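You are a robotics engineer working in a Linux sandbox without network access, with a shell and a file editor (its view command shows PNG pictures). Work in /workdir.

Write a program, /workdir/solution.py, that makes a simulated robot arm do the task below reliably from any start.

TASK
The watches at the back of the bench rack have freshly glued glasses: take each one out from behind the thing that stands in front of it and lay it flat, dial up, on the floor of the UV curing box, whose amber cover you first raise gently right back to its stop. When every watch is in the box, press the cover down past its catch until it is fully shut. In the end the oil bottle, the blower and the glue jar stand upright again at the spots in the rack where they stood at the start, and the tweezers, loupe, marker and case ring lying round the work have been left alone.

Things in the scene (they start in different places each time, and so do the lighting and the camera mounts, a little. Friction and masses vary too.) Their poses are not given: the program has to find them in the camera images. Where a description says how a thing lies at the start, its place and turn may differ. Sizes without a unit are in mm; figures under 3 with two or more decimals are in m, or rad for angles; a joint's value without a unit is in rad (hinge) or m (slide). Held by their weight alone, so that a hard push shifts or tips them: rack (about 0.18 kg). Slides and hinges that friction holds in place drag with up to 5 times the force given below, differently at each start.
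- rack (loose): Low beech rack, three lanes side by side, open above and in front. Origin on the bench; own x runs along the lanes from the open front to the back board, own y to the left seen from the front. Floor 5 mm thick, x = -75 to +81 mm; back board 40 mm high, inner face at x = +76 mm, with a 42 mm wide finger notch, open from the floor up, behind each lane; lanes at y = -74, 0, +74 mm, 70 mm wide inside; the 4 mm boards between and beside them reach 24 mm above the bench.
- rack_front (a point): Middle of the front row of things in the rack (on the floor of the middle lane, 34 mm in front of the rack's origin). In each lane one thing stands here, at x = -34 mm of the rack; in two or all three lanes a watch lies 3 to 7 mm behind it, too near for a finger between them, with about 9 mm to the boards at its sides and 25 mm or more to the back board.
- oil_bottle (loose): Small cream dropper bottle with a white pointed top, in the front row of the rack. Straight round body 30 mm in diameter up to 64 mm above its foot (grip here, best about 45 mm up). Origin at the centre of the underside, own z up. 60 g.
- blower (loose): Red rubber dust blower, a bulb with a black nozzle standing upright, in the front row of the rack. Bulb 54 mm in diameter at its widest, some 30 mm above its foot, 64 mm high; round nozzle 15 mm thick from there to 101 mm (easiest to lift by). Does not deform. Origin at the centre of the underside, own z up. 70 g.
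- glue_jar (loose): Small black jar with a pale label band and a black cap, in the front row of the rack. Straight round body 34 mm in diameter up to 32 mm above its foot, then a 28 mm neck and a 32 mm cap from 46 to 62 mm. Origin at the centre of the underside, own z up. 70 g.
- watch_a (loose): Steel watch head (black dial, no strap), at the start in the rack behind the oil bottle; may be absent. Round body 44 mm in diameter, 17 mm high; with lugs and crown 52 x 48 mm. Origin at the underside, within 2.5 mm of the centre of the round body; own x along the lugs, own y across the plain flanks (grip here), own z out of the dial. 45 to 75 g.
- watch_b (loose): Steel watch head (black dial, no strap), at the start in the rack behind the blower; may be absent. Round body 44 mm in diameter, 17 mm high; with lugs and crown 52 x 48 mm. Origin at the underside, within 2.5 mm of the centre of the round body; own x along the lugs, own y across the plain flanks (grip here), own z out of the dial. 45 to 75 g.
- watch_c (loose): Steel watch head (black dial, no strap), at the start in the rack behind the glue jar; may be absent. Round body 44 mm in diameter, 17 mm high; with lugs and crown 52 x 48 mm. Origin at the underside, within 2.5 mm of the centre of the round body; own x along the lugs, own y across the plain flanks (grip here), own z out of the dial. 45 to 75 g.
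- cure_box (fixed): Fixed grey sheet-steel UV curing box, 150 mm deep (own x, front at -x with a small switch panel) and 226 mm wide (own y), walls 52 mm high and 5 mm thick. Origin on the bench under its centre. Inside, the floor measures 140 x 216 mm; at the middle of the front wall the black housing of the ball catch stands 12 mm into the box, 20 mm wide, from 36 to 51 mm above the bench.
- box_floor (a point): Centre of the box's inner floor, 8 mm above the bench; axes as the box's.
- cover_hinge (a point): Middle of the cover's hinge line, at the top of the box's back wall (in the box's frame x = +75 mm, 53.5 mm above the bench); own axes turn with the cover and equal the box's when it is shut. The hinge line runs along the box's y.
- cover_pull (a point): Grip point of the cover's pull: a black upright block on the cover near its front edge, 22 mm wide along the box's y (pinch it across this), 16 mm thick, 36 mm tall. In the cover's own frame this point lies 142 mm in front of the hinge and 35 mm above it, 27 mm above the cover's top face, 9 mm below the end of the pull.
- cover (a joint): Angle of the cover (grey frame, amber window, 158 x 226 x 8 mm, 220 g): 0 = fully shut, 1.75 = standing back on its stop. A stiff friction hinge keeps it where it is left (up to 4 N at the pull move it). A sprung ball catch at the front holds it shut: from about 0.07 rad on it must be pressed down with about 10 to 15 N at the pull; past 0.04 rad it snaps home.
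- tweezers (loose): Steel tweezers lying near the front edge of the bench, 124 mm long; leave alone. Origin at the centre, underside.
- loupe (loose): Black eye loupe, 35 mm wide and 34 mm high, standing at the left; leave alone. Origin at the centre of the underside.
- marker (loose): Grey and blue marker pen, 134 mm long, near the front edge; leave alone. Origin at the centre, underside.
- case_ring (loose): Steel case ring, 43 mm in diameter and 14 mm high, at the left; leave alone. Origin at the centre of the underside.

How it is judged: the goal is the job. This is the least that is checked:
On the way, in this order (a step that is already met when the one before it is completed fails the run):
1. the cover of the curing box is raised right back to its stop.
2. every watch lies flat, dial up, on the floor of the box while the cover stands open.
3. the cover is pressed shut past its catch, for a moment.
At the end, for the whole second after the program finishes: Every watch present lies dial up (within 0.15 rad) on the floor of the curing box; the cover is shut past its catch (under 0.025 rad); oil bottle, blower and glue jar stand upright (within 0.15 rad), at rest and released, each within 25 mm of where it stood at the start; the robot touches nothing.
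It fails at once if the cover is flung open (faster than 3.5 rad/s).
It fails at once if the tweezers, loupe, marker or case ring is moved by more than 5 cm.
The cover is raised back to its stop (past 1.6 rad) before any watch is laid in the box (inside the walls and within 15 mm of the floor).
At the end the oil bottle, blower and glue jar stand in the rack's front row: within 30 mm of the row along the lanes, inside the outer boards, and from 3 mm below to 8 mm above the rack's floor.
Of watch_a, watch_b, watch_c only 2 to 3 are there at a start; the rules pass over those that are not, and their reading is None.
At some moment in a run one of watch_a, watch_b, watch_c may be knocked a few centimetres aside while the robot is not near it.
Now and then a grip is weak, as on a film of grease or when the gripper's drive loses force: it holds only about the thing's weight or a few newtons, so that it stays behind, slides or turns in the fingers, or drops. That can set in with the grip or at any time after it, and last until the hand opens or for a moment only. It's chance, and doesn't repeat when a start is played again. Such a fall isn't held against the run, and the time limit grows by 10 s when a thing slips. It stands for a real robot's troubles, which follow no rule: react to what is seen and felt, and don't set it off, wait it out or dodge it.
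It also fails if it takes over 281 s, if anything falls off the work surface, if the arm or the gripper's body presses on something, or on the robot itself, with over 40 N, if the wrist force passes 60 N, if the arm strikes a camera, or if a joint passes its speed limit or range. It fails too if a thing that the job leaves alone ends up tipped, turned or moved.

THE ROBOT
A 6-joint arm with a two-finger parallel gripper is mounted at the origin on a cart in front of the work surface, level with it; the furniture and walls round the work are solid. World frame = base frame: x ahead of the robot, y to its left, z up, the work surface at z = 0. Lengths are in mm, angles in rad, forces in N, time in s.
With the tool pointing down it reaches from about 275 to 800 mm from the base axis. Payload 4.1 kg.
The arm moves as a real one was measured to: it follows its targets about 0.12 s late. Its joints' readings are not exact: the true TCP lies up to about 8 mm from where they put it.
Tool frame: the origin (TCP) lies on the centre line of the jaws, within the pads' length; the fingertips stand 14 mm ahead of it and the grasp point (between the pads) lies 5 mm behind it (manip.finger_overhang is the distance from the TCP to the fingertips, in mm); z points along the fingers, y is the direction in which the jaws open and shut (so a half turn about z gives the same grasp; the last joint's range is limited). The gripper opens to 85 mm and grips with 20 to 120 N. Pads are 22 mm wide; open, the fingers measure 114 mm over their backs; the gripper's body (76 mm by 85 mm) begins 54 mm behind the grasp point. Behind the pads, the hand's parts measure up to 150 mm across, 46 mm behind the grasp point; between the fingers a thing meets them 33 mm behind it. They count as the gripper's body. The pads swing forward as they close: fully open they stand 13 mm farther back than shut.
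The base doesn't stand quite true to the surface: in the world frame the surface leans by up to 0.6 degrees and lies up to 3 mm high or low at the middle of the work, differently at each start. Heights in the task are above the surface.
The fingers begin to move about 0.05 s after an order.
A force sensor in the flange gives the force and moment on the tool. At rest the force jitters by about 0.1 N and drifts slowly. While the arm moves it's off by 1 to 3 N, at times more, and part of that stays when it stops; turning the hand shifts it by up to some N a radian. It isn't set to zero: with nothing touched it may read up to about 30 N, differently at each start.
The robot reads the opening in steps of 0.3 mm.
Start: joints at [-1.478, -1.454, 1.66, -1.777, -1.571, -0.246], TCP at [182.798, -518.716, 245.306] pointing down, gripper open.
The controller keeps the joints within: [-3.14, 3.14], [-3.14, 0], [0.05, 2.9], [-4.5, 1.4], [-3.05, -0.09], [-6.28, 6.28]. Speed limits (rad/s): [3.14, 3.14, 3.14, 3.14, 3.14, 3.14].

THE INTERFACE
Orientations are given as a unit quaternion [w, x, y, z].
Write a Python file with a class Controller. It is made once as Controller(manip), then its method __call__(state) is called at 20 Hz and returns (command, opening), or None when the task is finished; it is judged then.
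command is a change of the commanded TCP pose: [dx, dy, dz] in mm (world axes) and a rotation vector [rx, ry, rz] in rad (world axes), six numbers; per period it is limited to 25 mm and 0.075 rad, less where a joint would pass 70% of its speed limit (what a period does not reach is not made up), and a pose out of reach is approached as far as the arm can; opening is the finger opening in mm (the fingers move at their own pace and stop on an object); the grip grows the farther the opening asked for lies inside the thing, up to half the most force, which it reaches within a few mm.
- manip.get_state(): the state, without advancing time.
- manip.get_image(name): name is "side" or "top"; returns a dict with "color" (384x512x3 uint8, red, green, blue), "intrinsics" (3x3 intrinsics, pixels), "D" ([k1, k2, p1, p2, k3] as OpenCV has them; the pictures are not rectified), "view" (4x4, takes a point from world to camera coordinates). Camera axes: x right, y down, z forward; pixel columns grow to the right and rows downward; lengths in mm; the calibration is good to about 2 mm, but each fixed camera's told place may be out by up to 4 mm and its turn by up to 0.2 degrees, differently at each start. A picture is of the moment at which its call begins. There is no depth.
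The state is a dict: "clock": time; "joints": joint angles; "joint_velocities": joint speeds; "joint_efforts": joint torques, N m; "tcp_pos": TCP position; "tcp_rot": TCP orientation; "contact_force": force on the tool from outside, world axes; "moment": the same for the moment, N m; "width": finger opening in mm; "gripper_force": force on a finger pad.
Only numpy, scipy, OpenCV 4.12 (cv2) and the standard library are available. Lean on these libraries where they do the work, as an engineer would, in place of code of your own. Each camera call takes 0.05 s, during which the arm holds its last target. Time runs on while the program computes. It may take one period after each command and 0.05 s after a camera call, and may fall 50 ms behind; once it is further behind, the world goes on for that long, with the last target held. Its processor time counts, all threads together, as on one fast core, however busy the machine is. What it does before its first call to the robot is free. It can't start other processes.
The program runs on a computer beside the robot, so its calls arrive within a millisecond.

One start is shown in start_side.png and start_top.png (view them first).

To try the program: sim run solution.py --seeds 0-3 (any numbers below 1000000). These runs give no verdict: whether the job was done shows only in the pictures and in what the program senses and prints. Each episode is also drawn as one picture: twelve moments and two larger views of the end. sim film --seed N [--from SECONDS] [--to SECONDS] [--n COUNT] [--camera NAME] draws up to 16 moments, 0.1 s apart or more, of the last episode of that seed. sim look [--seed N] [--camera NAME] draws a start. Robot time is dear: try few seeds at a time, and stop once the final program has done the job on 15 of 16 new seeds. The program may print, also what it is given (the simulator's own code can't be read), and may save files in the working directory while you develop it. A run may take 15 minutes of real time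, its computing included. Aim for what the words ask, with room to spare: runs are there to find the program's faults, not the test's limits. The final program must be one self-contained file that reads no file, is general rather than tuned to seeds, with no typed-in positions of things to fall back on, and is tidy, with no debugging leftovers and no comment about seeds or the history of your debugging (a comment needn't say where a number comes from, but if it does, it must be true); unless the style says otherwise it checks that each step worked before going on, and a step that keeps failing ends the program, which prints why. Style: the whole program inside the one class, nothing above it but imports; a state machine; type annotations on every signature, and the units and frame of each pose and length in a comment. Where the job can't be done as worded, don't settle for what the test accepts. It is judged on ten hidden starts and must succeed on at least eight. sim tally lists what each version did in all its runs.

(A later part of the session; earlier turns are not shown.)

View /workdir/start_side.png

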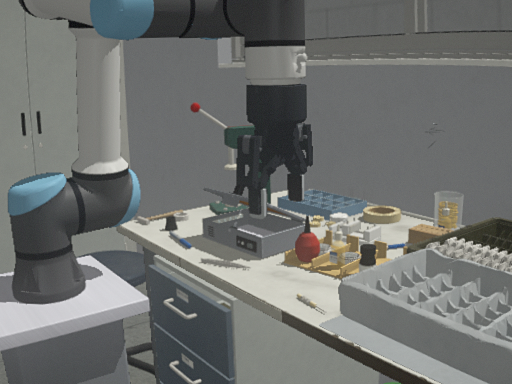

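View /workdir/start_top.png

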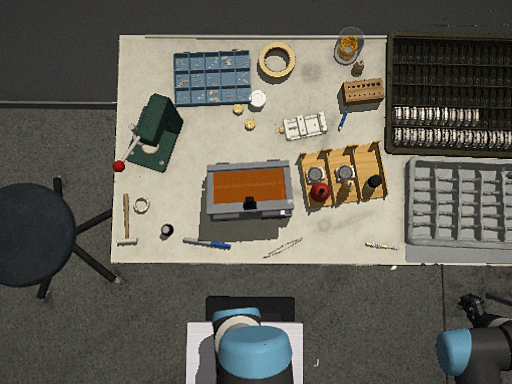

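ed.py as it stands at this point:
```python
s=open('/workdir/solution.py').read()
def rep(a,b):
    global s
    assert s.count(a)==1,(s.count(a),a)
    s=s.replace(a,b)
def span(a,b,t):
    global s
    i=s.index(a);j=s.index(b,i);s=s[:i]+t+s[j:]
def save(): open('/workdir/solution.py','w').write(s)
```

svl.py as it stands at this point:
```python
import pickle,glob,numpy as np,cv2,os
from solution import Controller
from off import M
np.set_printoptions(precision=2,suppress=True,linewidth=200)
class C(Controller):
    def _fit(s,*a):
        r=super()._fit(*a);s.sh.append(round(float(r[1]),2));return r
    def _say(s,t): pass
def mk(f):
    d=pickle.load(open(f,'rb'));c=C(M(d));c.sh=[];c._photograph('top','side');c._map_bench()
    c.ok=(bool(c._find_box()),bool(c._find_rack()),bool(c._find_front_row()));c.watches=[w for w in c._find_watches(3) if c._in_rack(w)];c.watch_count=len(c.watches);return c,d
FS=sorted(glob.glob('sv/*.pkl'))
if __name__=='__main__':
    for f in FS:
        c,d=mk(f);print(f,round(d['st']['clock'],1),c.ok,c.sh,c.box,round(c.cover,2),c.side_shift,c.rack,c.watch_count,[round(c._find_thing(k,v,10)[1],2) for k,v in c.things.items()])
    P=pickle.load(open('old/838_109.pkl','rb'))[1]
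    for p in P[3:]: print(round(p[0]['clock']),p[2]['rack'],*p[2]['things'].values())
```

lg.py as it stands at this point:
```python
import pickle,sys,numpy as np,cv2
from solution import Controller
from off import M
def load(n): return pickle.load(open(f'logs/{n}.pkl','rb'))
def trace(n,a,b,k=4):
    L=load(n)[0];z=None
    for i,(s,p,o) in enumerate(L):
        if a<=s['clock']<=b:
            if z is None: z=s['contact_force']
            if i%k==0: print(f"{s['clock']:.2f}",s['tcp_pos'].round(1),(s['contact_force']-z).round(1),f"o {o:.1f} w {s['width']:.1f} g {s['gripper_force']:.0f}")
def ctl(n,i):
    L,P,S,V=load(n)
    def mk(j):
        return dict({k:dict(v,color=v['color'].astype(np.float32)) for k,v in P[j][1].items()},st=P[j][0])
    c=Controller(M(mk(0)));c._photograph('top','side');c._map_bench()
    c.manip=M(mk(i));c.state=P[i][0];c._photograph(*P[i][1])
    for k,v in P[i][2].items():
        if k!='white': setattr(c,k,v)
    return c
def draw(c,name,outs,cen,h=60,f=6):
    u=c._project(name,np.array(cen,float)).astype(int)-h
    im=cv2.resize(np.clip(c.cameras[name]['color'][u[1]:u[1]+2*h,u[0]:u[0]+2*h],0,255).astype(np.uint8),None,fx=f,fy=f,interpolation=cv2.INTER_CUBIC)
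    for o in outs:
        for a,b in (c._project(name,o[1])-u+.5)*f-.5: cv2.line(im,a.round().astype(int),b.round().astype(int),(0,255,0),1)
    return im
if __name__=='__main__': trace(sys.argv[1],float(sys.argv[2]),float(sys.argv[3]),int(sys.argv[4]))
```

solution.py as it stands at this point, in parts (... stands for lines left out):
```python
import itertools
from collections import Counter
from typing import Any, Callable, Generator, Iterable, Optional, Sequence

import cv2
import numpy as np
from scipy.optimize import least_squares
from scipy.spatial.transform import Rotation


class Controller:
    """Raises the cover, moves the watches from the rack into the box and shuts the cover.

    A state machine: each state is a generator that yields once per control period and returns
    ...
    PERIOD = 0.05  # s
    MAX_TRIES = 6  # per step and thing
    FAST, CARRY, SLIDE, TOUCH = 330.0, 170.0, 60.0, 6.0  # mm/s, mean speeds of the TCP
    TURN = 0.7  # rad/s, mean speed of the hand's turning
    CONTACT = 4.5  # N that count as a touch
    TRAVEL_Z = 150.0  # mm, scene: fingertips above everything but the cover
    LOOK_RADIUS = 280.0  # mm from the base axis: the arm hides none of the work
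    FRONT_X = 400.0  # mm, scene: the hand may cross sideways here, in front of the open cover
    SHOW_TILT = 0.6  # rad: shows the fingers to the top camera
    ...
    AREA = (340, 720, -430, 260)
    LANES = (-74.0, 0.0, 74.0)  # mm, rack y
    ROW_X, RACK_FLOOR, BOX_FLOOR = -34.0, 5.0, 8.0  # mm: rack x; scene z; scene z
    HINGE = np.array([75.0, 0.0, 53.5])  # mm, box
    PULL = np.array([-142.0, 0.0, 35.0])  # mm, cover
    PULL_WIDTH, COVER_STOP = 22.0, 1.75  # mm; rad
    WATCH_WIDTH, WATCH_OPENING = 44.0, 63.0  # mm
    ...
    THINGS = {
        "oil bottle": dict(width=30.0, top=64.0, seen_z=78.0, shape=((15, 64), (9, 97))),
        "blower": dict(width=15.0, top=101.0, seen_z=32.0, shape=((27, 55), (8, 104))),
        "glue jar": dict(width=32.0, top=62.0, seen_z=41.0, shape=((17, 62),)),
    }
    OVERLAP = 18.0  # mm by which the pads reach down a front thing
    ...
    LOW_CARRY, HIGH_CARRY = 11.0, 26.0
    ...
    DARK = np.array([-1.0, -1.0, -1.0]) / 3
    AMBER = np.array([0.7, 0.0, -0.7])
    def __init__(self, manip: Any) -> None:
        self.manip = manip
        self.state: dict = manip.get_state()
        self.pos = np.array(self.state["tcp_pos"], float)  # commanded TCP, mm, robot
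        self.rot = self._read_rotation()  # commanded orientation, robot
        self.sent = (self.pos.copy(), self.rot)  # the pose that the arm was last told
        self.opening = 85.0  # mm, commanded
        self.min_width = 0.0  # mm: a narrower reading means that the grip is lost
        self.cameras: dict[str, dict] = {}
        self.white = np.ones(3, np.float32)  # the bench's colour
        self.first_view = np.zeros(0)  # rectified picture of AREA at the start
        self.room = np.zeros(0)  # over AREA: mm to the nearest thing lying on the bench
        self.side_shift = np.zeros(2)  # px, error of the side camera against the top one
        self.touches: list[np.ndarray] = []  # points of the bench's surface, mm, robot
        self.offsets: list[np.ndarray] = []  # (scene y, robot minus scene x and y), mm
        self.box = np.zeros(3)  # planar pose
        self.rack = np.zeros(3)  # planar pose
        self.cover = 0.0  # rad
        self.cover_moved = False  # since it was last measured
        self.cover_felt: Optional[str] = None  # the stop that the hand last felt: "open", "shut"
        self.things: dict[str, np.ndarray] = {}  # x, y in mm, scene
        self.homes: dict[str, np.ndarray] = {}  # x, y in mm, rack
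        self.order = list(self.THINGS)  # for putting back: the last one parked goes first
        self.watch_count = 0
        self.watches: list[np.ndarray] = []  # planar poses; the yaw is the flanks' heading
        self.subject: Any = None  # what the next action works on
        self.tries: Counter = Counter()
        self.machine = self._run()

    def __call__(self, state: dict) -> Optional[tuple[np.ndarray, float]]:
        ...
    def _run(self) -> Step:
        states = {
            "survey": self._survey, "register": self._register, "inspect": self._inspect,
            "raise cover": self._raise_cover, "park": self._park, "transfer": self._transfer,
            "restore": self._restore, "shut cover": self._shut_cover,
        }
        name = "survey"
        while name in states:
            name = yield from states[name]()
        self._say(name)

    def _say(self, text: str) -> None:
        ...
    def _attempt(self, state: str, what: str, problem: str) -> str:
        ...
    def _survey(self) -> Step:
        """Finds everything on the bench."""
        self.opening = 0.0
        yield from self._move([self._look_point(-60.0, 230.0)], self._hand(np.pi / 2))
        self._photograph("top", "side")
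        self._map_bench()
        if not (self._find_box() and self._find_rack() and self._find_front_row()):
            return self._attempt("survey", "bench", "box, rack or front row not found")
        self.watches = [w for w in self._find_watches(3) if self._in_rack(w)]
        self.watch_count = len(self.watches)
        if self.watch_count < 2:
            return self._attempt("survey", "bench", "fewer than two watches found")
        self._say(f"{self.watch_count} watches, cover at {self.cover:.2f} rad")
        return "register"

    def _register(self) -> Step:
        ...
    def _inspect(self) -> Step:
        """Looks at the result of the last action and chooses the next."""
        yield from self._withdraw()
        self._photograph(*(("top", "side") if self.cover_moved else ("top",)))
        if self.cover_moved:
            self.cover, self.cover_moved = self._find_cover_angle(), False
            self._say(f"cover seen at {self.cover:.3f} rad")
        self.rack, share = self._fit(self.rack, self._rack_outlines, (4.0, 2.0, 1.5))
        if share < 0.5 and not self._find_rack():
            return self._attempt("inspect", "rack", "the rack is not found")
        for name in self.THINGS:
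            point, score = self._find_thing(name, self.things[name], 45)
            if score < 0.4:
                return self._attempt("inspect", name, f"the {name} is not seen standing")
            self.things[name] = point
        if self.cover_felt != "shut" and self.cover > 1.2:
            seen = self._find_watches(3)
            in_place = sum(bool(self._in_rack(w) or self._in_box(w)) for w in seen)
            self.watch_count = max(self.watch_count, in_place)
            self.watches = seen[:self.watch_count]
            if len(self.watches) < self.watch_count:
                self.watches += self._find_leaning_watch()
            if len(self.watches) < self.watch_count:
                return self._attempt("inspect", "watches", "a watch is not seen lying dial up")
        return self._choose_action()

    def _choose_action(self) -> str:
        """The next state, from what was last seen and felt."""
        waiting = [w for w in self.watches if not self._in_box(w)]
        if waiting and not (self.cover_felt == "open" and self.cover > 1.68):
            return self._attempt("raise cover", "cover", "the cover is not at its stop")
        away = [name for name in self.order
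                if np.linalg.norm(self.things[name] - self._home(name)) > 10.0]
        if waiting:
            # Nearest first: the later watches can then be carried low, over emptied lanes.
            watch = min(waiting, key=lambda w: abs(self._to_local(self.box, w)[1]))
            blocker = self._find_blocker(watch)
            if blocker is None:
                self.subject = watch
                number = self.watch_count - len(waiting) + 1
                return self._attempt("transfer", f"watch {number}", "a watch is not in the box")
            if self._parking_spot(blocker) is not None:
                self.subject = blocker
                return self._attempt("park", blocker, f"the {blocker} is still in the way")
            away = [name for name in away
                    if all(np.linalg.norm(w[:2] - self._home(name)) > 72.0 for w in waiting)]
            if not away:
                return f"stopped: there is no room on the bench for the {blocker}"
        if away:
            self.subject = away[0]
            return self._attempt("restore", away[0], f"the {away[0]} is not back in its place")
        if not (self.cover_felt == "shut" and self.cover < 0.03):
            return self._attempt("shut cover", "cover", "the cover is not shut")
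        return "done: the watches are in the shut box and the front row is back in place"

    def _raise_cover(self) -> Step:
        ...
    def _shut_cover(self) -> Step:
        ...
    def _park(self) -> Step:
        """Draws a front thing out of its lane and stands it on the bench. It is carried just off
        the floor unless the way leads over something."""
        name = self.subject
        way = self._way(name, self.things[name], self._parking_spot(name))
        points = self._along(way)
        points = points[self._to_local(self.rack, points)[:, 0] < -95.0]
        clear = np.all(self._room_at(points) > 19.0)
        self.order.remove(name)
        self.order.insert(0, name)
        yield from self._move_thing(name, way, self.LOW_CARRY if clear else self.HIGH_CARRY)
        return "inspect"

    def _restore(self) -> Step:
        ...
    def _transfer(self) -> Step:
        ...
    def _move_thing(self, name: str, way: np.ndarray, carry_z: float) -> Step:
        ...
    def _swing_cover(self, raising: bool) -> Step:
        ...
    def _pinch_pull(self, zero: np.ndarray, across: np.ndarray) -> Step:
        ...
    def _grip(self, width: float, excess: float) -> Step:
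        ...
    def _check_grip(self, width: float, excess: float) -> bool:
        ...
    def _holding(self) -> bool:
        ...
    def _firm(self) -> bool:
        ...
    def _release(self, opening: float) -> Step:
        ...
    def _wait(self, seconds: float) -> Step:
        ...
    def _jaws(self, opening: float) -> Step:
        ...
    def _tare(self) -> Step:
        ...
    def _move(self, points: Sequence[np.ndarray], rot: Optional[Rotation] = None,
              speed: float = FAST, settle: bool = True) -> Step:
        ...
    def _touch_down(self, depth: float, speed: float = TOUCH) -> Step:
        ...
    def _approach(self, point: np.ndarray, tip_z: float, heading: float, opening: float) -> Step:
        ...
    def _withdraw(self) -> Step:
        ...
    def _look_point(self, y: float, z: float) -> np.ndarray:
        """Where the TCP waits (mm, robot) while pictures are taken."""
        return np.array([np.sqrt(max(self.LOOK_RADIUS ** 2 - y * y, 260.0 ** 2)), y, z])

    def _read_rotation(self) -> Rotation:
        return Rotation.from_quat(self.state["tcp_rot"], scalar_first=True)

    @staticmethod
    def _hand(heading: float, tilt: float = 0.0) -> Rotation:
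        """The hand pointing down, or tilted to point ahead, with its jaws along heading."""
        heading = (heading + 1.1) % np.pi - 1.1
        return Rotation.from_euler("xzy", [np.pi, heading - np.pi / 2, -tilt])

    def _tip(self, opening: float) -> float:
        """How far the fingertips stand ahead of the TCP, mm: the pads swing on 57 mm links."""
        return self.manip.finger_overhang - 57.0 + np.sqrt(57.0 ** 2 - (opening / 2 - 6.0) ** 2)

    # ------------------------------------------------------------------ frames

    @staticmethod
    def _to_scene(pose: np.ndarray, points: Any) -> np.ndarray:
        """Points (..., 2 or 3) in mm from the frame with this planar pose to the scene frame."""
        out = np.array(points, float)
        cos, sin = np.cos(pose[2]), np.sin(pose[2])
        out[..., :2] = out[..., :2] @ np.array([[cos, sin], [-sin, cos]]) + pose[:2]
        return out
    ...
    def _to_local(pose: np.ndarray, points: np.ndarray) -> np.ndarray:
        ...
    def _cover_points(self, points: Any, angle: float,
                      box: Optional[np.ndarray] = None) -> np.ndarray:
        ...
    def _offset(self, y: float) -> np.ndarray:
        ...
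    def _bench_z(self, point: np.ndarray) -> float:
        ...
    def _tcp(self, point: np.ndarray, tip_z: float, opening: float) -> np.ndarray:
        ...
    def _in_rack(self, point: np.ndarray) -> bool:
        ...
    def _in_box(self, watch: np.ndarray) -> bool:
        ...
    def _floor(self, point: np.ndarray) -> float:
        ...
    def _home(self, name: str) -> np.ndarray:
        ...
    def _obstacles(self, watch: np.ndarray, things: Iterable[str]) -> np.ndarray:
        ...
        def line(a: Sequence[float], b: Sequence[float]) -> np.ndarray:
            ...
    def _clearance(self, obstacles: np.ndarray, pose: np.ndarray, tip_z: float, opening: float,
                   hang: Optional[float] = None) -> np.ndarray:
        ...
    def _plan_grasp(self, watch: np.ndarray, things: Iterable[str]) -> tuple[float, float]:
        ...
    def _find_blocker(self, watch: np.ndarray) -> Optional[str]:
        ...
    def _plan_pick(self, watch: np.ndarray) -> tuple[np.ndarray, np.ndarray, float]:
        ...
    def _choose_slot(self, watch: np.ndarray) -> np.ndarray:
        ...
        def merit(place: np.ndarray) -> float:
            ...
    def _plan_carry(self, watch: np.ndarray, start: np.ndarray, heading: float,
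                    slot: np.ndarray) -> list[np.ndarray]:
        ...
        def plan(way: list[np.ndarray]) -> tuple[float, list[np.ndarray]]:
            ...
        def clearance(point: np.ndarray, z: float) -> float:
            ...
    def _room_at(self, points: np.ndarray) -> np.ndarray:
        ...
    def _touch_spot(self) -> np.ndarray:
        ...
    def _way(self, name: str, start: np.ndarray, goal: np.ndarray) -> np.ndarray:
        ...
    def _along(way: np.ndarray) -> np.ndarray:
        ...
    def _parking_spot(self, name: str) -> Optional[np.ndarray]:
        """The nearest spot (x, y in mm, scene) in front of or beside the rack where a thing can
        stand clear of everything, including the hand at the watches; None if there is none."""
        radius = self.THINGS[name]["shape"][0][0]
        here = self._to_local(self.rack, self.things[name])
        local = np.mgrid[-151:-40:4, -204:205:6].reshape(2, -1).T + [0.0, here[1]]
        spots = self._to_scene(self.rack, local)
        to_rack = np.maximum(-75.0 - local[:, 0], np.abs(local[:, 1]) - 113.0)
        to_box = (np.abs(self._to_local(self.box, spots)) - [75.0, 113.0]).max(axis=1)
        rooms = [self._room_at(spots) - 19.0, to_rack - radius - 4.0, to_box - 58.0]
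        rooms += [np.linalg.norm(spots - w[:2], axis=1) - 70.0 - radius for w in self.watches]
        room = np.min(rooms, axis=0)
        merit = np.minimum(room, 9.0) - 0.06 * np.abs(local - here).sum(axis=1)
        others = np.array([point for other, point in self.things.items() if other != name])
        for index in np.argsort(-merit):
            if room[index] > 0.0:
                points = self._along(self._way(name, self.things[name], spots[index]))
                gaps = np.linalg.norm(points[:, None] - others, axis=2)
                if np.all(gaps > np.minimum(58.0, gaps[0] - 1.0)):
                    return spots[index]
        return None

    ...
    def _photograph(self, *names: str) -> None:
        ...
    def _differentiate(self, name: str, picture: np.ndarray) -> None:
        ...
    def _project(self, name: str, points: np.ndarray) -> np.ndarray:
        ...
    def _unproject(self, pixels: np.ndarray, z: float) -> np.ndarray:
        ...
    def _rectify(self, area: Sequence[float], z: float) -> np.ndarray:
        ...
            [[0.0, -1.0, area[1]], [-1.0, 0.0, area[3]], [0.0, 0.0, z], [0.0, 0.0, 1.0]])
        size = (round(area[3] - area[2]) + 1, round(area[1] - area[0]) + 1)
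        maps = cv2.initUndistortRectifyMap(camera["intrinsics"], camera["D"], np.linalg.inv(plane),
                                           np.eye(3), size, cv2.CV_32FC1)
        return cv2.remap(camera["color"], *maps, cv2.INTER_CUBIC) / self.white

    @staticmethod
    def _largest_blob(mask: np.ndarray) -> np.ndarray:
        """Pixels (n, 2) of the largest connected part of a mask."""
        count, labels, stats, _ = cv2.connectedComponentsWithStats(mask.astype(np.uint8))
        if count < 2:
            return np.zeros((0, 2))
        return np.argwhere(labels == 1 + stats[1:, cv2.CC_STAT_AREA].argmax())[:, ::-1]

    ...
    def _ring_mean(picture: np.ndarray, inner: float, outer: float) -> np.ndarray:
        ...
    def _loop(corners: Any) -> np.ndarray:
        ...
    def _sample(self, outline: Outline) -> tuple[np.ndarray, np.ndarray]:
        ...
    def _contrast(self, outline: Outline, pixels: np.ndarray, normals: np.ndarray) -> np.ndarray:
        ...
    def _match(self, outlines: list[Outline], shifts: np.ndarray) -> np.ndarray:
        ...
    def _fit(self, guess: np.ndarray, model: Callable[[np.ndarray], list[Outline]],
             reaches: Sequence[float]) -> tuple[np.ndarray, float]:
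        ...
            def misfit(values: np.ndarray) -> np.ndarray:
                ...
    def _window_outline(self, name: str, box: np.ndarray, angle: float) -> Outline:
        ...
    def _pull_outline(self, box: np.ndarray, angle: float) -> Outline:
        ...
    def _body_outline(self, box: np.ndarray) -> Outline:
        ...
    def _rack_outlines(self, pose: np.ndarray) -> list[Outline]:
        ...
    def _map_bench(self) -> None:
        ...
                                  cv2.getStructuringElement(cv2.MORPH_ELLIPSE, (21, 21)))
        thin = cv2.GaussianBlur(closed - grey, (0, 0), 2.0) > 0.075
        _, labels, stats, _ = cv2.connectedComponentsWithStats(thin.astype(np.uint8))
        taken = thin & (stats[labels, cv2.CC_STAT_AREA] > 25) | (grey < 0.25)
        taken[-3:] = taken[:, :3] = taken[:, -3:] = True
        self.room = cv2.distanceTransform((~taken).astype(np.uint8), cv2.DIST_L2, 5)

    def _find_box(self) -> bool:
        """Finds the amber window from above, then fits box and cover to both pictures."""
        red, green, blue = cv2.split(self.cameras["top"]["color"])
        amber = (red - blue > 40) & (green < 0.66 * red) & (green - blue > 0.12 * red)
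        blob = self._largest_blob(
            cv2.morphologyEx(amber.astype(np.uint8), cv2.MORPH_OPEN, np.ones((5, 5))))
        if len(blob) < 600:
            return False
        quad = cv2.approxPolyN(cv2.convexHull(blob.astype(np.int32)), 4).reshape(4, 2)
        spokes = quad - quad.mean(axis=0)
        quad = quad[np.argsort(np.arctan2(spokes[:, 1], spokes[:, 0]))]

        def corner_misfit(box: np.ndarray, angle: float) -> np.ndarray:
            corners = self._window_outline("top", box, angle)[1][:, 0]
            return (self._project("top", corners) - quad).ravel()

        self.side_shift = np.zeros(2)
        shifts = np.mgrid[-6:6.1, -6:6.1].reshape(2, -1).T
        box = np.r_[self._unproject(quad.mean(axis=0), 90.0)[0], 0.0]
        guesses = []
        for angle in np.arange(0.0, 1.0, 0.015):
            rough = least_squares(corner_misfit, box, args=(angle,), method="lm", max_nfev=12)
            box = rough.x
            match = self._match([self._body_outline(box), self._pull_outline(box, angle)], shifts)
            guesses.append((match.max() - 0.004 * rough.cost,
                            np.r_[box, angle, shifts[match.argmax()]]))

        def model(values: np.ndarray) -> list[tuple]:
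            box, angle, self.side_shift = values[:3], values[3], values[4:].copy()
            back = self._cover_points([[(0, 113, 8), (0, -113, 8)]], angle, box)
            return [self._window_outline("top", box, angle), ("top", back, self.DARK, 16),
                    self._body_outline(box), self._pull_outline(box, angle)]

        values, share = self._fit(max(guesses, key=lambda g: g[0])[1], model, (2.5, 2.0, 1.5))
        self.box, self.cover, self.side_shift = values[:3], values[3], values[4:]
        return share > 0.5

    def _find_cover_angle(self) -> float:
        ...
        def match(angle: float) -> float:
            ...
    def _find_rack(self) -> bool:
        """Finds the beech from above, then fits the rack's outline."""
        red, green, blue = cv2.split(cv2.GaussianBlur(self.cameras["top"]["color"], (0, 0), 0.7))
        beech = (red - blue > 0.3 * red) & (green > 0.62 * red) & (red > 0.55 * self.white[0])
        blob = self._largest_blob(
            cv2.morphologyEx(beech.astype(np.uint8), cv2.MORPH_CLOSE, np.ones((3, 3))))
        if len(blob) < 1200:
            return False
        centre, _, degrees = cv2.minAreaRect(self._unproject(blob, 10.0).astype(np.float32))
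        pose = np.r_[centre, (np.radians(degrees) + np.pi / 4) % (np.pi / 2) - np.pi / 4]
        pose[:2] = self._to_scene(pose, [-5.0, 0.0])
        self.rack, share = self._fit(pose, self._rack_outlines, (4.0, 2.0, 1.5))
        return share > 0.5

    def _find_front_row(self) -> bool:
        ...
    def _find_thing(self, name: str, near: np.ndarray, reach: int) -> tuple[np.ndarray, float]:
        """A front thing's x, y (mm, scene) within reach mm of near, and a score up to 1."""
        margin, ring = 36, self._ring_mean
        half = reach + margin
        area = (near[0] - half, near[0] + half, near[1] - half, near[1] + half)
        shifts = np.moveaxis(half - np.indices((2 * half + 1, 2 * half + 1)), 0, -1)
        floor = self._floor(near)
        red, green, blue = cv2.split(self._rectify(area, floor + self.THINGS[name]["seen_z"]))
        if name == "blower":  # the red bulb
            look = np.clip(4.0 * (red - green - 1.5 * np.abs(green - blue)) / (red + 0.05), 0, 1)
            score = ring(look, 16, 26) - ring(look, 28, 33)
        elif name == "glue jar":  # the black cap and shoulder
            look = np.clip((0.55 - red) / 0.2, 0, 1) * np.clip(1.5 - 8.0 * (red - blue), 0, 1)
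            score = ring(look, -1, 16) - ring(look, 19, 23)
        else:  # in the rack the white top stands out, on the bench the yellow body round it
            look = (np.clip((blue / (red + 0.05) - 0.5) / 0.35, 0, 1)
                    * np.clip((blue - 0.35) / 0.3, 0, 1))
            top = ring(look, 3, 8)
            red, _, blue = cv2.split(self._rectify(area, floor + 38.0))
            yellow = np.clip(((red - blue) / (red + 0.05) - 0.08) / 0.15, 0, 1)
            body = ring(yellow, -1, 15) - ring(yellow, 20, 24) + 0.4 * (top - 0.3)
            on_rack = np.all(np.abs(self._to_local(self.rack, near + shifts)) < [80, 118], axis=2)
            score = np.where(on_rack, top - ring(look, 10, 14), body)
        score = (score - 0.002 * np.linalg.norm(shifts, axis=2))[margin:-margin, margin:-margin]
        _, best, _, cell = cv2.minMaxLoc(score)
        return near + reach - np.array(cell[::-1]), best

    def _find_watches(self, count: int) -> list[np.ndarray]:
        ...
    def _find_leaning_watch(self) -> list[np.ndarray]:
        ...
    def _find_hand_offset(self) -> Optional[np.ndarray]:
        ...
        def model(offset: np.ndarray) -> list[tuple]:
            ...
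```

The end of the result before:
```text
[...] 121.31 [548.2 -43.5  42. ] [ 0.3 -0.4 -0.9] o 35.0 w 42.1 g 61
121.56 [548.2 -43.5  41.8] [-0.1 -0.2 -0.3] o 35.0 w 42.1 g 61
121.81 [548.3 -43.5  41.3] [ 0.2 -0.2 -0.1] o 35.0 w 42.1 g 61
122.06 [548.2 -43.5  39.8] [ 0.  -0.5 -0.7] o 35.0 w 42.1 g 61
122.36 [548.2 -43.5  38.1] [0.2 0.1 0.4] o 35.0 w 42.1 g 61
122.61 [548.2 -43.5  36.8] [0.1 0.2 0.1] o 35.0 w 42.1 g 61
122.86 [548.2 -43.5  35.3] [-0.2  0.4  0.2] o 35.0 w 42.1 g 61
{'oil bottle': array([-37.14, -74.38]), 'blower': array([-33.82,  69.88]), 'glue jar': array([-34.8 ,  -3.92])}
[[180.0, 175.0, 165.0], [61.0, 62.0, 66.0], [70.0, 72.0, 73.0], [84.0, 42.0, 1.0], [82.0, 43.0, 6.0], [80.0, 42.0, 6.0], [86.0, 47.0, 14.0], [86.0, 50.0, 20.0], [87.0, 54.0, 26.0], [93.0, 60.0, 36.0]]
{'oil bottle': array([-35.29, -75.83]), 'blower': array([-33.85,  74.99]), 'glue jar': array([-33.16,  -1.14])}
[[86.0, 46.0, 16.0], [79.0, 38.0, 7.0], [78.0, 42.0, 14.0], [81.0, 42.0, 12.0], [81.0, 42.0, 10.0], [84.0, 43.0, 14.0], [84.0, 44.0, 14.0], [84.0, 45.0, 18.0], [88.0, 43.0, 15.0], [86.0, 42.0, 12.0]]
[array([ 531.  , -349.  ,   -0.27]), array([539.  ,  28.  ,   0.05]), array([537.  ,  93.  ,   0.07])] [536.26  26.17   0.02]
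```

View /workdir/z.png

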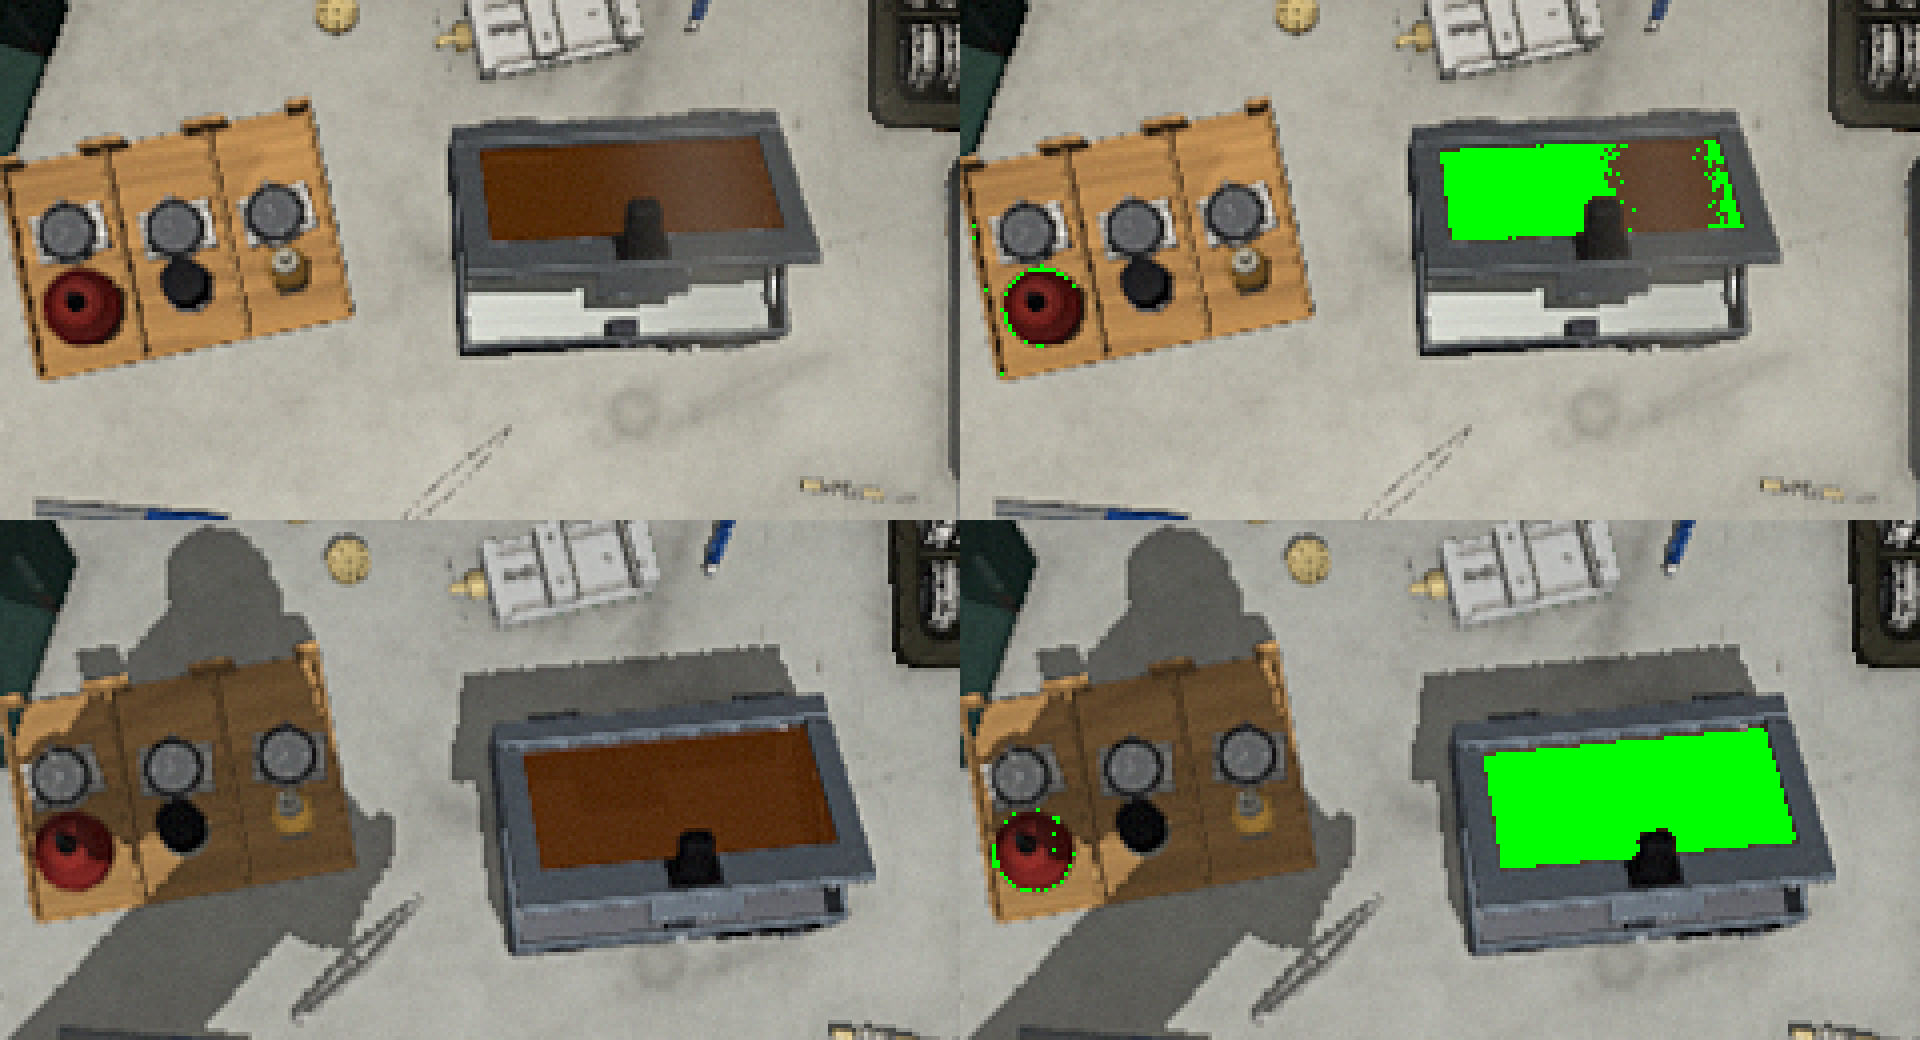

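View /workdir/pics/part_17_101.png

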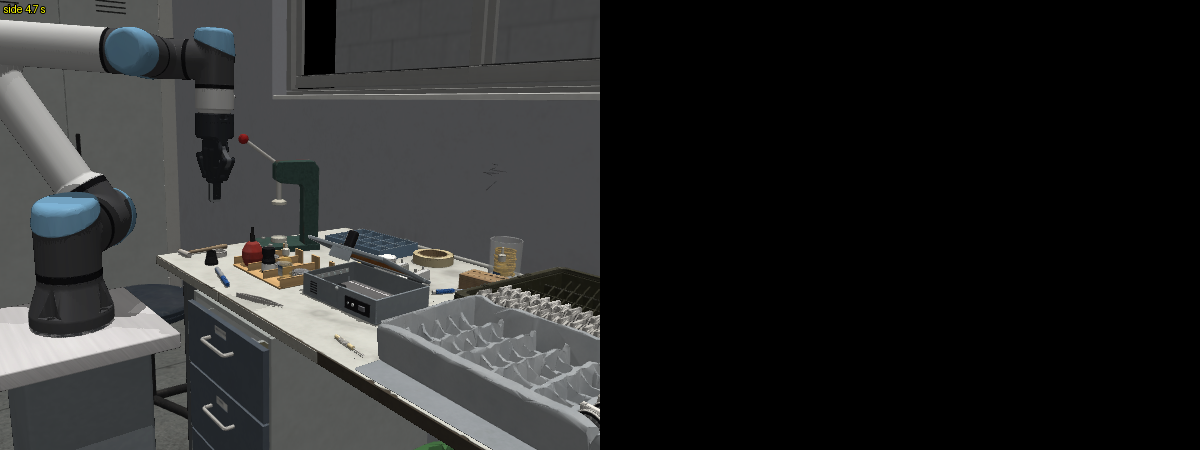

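```bash
cd /workdir; cp solution.py v10.py; python3 - <<'E'
from ed import *
import ed
# window and rack under glare or shadow
span('        amber = (red - blue > 40)','        quad = cv2.approxPolyN','''        warm = (red - blue > np.maximum(0.25 * red, 18.0)) & (green < 0.88 * red)
        blobs = self._blobs(cv2.morphologyEx(warm.astype(np.uint8), cv2.MORPH_OPEN,
                                             np.ones((5, 5))), 900)
        if not blobs:
            return False
        # Amber holds less green than any wood, even where glare washes part of it out.
        greenness = green / (red + 1.0)
        blob = min(blobs, key=lambda pixels: np.median(greenness[pixels[:, 1], pixels[:, 0]]))
''')
rep('''values[:3], values[3], values[4:]
        return share > 0.5''','''values[:3], values[3], values[4:]
        return share > 0.62''')
span('        beech = (red - blue','        centre, _, degrees','''        beech = (red - blue > 0.25 * red) & (green > 0.62 * red) & (red > 0.35 * self.white[0])
        blobs = self._blobs(cv2.morphologyEx(beech.astype(np.uint8), cv2.MORPH_CLOSE,
                                             np.ones((3, 3))), 1200)
        if not blobs:
            return False
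        blob = max(blobs, key=lambda pixels: len(pixels) * (
            np.linalg.norm(self._unproject(pixels.mean(axis=0), 10.0)[0] - self.box[:2]) < 550.0))
''')
rep('''        blob = max(blobs, key=lambda pixels: len(pixels) * (
            np.linalg.norm(self._unproject(pixels.mean(axis=0), 10.0)[0] - self.box[:2]) < 550.0))
''','''        blob = max(blobs, key=len)
''')
span('    def _largest_blob','    @staticmethod\n    def _ring_mean','''    def _blobs(mask: np.ndarray, least: int) -> list[np.ndarray]:
        """Pixels (n, 2) of each connected part of a mask that has at least this many."""
        count, labels, stats, _ = cv2.connectedComponentsWithStats(mask)
        return [np.argwhere(labels == label)[:, ::-1] for label in range(1, count)
                if stats[label, cv2.CC_STAT_AREA] >= least]

''')
rep("np.clip((blue - 0.35) / 0.3, 0, 1)","np.clip((blue - 0.28) / 0.22, 0, 1)")
# the loupe: never carry anything over it
rep('''        self.side_shift = np.zeros(2)  # px''','''        self.tall = np.zeros((0, 2))  # x, y in mm, scene: what nothing can be carried over
        self.side_shift = np.zeros(2)  # px''')
rep('''        self.watches = [w for w in self._find_watches(3) if self._in_rack(w)]
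''','''        self._map_tall_things()
        self.watches = [w for w in self._find_watches(3) if self._in_rack(w)]
''')
rep('''    def _find_box(self)''','''    def _map_tall_things(self) -> None:
        """Maps the black things outside the rack, above all the loupe. Unlike the tweezers, the
        marker and the case ring, they reach higher than the foot of a carried thing."""
        black = (self._rectify(self.AREA, 17.0).max(axis=2) < 0.38).astype(np.uint8)
        black = cv2.morphologyEx(black, cv2.MORPH_OPEN, np.ones((4, 4)))
        points = [self.AREA[1], self.AREA[3]] - 2.0 * np.argwhere(black[::2, ::2])
        outside = np.any(np.abs(self._to_local(self.rack, points)) > [85.0, 123.0], axis=1)
        self.tall = points[outside]

    def _find_box(self)''')
rep('''        for index in np.argsort(-merit):
''','''        tall = KDTree(self.tall)
        for index in np.argsort(-merit):
''')
rep('''                if np.all(gaps > np.minimum(58.0, gaps[0] - 1.0)):
''','''                if (np.all(gaps > np.minimum(58.0, gaps[0] - 1.0))
                        and tall.query(points)[0].min() > radius + 12.0):
''')
rep("from scipy.spatial.transform","from scipy.spatial import KDTree\nfrom scipy.spatial.transform")
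rep('''        stand clear of everything, including the hand at the watches; None if there is none."""''','''        stand clear of everything, including the hand at the watches, and which it can reach
        without passing close to anything tall; None if there is none."""''')
rep("unless the way leads over something.","unless the way leads over something flat.")
# a second look is taken from another place
rep('''"restore": self._restore, "shut cover": self._shut_cover,
''','''"restore": self._restore, "shut cover": self._shut_cover,
            "look again": self._look_again,
''')
ed.s=ed.s.replace('self._attempt("inspect", ','self._attempt("look again", ')
rep('''    def _choose_action(self)''','''    def _look_again(self) -> Step:
        """Moves aside first, in case the hand or its shadow is what hides something."""
        y = self.pos[1] - 150.0 if self.pos[1] > -80.0 else self.pos[1] + 150.0  # mm, robot
        yield from self._move([self._look_point(y, self.pos[2])], settle=False)
        return "inspect"

    def _choose_action(self)''')
rep('''        yield from self._move([self._look_point(-60.0, 230.0)], self._hand(np.pi / 2))
''','''        y = -60.0 + 70.0 * (self.tries["survey", "bench"] % 3)  # mm, robot: elsewhere if repeated
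        yield from self._move([self._look_point(y, 230.0)], self._hand(np.pi / 2))
''')
save()
E
python3 svl.py | head -43 | cut -c1-190; python3 - <<'E'
from lg import *
import glob,os
np.set_printoptions(precision=1,suppress=True,linewidth=200)
res={}
for f in sorted(glob.glob('old/*.pkl')):
    n='../'+f[:-4];L,P,S,V=load(n)
    if len(P)<6: continue
    r0=P[1][2]['rack'];out={k:[] for k in('4','2','new')}
    for i in range(3,len(P)):
        if 'top' not in P[i][1]: continue
        c=ctl(n,i)
        for k,re in(('4',(4,2,1.5)),('2',(2,1.5))):
            p,s=c._fit(r0,c._rack_outlines,re);out[k].append((np.linalg.norm(p[:2]-r0[:2]),s))
        ok=c._find_rack();out['new'].append((np.linalg.norm(c.rack[:2]-r0[:2]),ok))
    print(f,{k:(round(float(max(a for a,b in v)),1),round(float(min(b for a,b in v)),2)) for k,v in out.items()})
E
```

```text
sv/102_9.pkl 2.6 (True, True, True) [0.77, 1.0] [588.92  57.64  -0.1 ] 0.34 [-1.81 -0.45] [ 548.92 -222.56   -0.08] 3 [0.97, 0.99, 0.83]
sv/1055_230.pkl 2.6 (True, True, True) [0.9, 0.91] [520.18  98.86  -0.1 ] 0.32 [-0.37  0.28] [ 532.52 -221.51   -0.28] 3 [0.85, 0.97, 0.8]
sv/106_315.pkl 3.3 (True, True, True) [0.86, 1.0] [ 542.76 -198.29    0.04] 0.75 [-0.35  0.7 ] [542.07 110.65   0.2 ] 3 [0.89, 0.99, 0.87]
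sv/1083_319.pkl 2.6 (True, True, True) [0.81, 1.0] [ 518.34 -243.47    0.  ] 0.61 [-3.38  0.92] [563.82  29.73  -0.23] 3 [0.92, 0.98, 0.96]
sv/111_856.pkl 2.6 (True, True, True) [0.84, 1.0] [ 482.03 -273.19    0.07] 0.46 [-3.67 -1.97] [551.31 -12.98  -0.16] 3 [0.94, 0.98, 0.93]
sv/11_42.pkl 2.6 (True, True, True) [0.9, 1.0] [535.26   4.48  -0.03] 0.71 [-1.13  0.83] [ 542.91 -282.98    0.3 ] 2 [0.97, 0.94, 0.73]
sv/121_346.pkl 2.6 (True, True, True) [0.86, 1.0] [ 542.75 -198.25    0.04] 0.75 [-0.33  0.7 ] [542.05 110.65   0.2 ] 3 [0.89, 0.99, 0.87]
sv/132_341.pkl 4.7 (True, True, True) [0.88, 1.0] [ 542.74 -198.27    0.04] 0.75 [-0.33  0.7 ] [542.07 110.64   0.2 ] 3 [0.89, 0.98, 0.87]
sv/142_533.pkl 2.6 (True, True, True) [0.81, 1.0] [ 509.78 -236.22   -0.01] 0.45 [ 0.07 -1.94] [562.78  66.62   0.15] 2 [0.83, 0.98, 0.8]
sv/144_296.pkl 2.6 (True, True, True) [0.77, 0.93] [ 520.7  -234.85    0.01] 0.32 [-2.2  -1.07] [529.16 100.21   0.16] 2 [0.97, 0.97, 0.86]
sv/172_211.pkl 2.6 (True, True, True) [0.76, 1.0] [ 510.05 -227.36    0.07] 0.53 [-0.49  2.12] [548.92 107.79   0.15] 3 [0.81, 0.96, 0.82]
sv/184_563.pkl 2.6 (True, True, True) [0.84, 1.0] [524.61  18.05  -0.09] 0.32 [-0.8   1.77] [ 552.72 -278.05   -0.3 ] 3 [0.85, 0.95, 0.72]
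sv/199_646.pkl 2.6 (True, True, True) [0.87, 1.0] [571.14  67.84   0.01] 0.51 [-2.47 -0.9 ] [ 564.02 -217.26   -0.15] 2 [0.88, 0.98, 0.97]
sv/202_289.pkl 2.6 (True, True, True) [0.87, 1.0] [514.39  54.54   0.08] 0.33 [ 0.56 -1.38] [ 555.89 -225.78   -0.05] 3 [0.87, 0.97, 0.72]
sv/207_1443.pkl 2.6 (True, True, True) [0.79, 1.0] [ 526.8  -244.1    -0.05] 0.42 [0.58 5.03] [554.95  50.17   0.1 ] 3 [0.9, 0.97, 0.83]
sv/208_74.pkl 2.6 (True, True, True) [0.87, 1.0] [551.24  66.08   0.08] 0.52 [0.78 2.13] [ 513.25 -196.78   -0.05] 2 [0.97, 0.98, 0.81]
sv/24_920.pkl 2.6 (True, True, True) [0.81, 1.0] [ 575.35 -207.26   -0.01] 0.33 [0.72 1.31] [557.55  74.55   0.12] 2 [0.95, 0.97, 0.86]
sv/282_304.pkl 2.6 (True, True, True) [0.87, 1.0] [ 528.31 -170.52    0.08] 0.33 [-0.23  0.54] [542.37 105.62  -0.15] 2 [0.95, 0.98, 0.84]
sv/289_384.pkl 2.6 (True, True, True) [0.82, 1.0] [ 559.51 -243.51    0.08] 0.74 [-2.54 -3.52] [544.44  55.33  -0.4 ] 2 [0.94, 0.98, 0.87]
sv/297_713.pkl 2.6 (True, True, True) [0.81, 1.0] [505.81 107.66  -0.08] 0.73 [ 2.51 -0.62] [ 523.33 -250.18   -0.19] 2 [0.97, 0.94, 0.79]
sv/32_475.pkl 2.6 (True, True, True) [0.89, 1.0] [520.67  11.95   0.  ] 0.5 [ 1.11 -0.24] [ 519.73 -268.06    0.28] 2 [0.94, 0.96, 0.91]
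sv/351_420.pkl 2.6 (True, True, True) [0.89, 1.0] [487.83  39.39  -0.08] 0.4 [ 0.24 -0.15] [ 485.96 -279.65   -0.15] 2 [0.97, 0.94, 0.93]
sv/358_321.pkl 2.6 (True, True, True) [0.9, 1.0] [515.51  79.04  -0.06] 0.53 [-0.56 -2.77] [ 519.82 -216.64    0.19] 3 [0.96, 0.98, 0.9]
sv/364_162.pkl 2.6 (True, True, True) [0.82, 1.0] [527.85  20.54   0.02] 0.74 [-1.12 -0.32] [ 526.27 -249.75   -0.22] 2 [0.96, 0.97, 0.89]
sv/378_835.pkl 2.6 (True, True, True) [0.88, 1.0] [530.2   68.9    0.04] 0.63 [-0.6 -1.3] [ 522.65 -265.4    -0.1 ] 2 [0.94, 0.99, 0.85]
sv/386_1180.pkl 2.6 (True, True, True) [0.9, 1.0] [539.79  34.34  -0.09] 0.44 [1.19 0.73] [ 517.51 -241.66   -0.27] 3 [0.89, 0.98, 0.72]
sv/38_1040.pkl 2.6 (True, True, True) [0.95, 1.0] [542.23  63.35   0.06] 0.67 [3.23 0.84] [ 555.42 -247.01   -0.38] 2 [0.87, 0.99, 0.75]
sv/3_257.pkl 2.6 (True, True, True) [0.8, 1.0] [ 542.85 -216.58    0.08] 0.64 [1.37 1.41] [530.15  65.39  -0.02] 3 [0.95, 0.98, 0.95]
sv/422_99.pkl 2.6 (True, True, True) [0.8, 1.0] [ 574.47 -222.11    0.08] 0.4 [ 2.16 -1.51] [521.51  38.26   0.11] 2 [0.98, 0.99, 0.95]
sv/458_1353.pkl 2.6 (True, True, True) [0.9, 1.0] [491.15  45.76  -0.06] 0.56 [-1.   -1.49] [ 537.86 -230.63    0.3 ] 3 [0.95, 0.96, 0.89]
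sv/466_188.pkl 2.6 (True, True, True) [0.72, 1.0] [ 487.75 -290.96    0.09] 0.62 [ 0.94 -4.37] [547.16 -15.82  -0.16] 2 [0.85, 0.97, 0.94]
sv/502_211.pkl 2.6 (True, True, True) [0.9, 0.9] [554.41 103.85   0.06] 0.38 [-0.59  0.69] [ 579.08 -240.75   -0.46] 3 [0.83, 0.95, 0.77]
sv/537_1462.pkl 2.6 (True, True, True) [0.82, 1.0] [ 536.11 -218.62    0.03] 0.46 [-0.54  0.82] [508.76  58.39  -0.02] 3 [0.95, 0.99, 0.92]
sv/546_627.pkl 2.6 (True, True, True) [0.76, 1.0] [ 552.42 -216.01    0.05] 0.31 [-1.71 -0.75] [579.31 104.06   0.48] 3 [0.88, 0.99, 0.86]
sv/565_57.pkl 2.6 (True, True, True) [0.73, 1.0] [ 495.21 -286.82    0.03] 0.57 [-0.32 -2.15] [486.88  88.94   0.13] 3 [0.96, 0.98, 0.89]
sv/566_46.pkl 2.6 (True, True, True) [0.84, 1.0] [564.02  68.07   0.05] 0.51 [2.04 0.26] [ 558.76 -261.04    0.09] 2 [0.86, 0.99, 0.74]
sv/584_104.pkl 2.6 (True, True, True) [0.76, 1.0] [ 532.86 -196.93    0.02] 0.44 [-2.66 -0.24] [531.09  65.74  -0.02] 3 [0.94, 0.99, 0.93]
sv/609_639.pkl 2.6 (True, True, True) [0.8, 1.0] [ 549.62 -230.75   -0.06] 0.49 [-0.86 -2.46] [544.21  37.75  -0.12] 3 [0.91, 0.99, 0.94]
sv/627_33.pkl 2.6 (True, True, True) [0.91, 1.0] [ 596.97 -191.36   -0.09] 0.48 [-0.84  1.1 ] [562.16 102.32  -0.27] 3 [0.94, 0.97, 0.94]
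sv/684_96.pkl 2.6 (True, True, True) [0.89, 1.0] [ 572.4  -190.72   -0.1 ] 0.52 [1.51 2.43] [564.28  84.93  -0.33] 2 [0.88, 0.94, 0.92]
sv/757_313.pkl 2.6 (True, True, True) [0.86, 1.0] [ 564.65 -220.34    0.1 ] 0.33 [-0.21  0.8 ] [563.89  55.15   0.27] 2 [0.8, 0.97, 0.94]
sv/872_227.pkl 2.6 (True, True, True) [0.83, 0.84] [ 557.23 -234.07    0.09] 0.4 [ 0.37 -0.35] [556.14  25.27   0.11] 3 [0.92, 0.99, 0.87]
sv/99_308.pkl 4.0 (True, True, True) [0.87, 1.0] [ 542.76 -198.24    0.04] 0.75 [-0.34  0.71] [542.06 110.67   0.2 ] 3 [0.88, 0.99, 0.87]
old/133_751.pkl {'4': (0.4, 1.0), '2': (0.4, 1.0), 'new': (0.4, 1.0)}
old/183_606.pkl {'4': (0.3, 1.0), '2': (0.3, 1.0), 'new': (0.3, 1.0)}
old/189_1468.pkl {'4': (1.3, 1.0), '2': (1.2, 1.0), 'new': (1.2, 1.0)}
old/20_11.pkl {'4': (1.0, 0.99), '2': (1.1, 0.99), 'new': (1.0, 1.0)}
old/231_1127.pkl {'4': (3.2, 0.88), '2': (3.2, 0.88), 'new': (3.2, 1.0)}
old/270_700.pkl {'4': (0.5, 1.0), '2': (0.5, 1.0), 'new': (0.5, 1.0)}
old/288_717.pkl {'4': (0.4, 1.0), '2': (0.5, 1.0), 'new': (0.5, 1.0)}
old/298_839.pkl {'4': (1.1, 0.88), '2': (1.1, 0.88), 'new': (1.1, 1.0)}
old/310_14.pkl {'4': (1.0, 1.0), '2': (1.0, 1.0), 'new': (1.0, 1.0)}
old/322_865.pkl {'4': (1.1, 1.0), '2': (1.1, 1.0), 'new': (13.8, 0.0)}
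old/332_220.pkl {'4': (0.6, 1.0), '2': (0.6, 1.0), 'new': (0.6, 1.0)}
old/362_593.pkl {'4': (0.9, 1.0), '2': (0.9, 1.0), 'new': (0.9, 1.0)}
old/384_84.pkl {'4': (0.2, 1.0), '2': (0.2, 1.0), 'new': (0.2, 1.0)}
old/422_310.pkl {'4': (0.4, 1.0), '2': (0.4, 1.0), 'new': (0.4, 1.0)}
old/441_385.pkl {'4': (0.9, 0.94), '2': (0.8, 0.94), 'new': (0.9, 1.0)}
old/509_333.pkl {'4': (3.0, 0.88), '2': (3.0, 0.88), 'new': (3.0, 1.0)}
old/724_168.pkl {'4': (0.4, 0.94), '2': (0.4, 0.94), 'new': (0.4, 1.0)}
old/838_109.pkl {'4': (9.5, 0.81), '2': (0.5, 1.0), 'new': (15.1, 0.0)}
old/873_532.pkl {'4': (0.7, 0.97), '2': (0.8, 0.97), 'new': (10.1, 1.0)}
```

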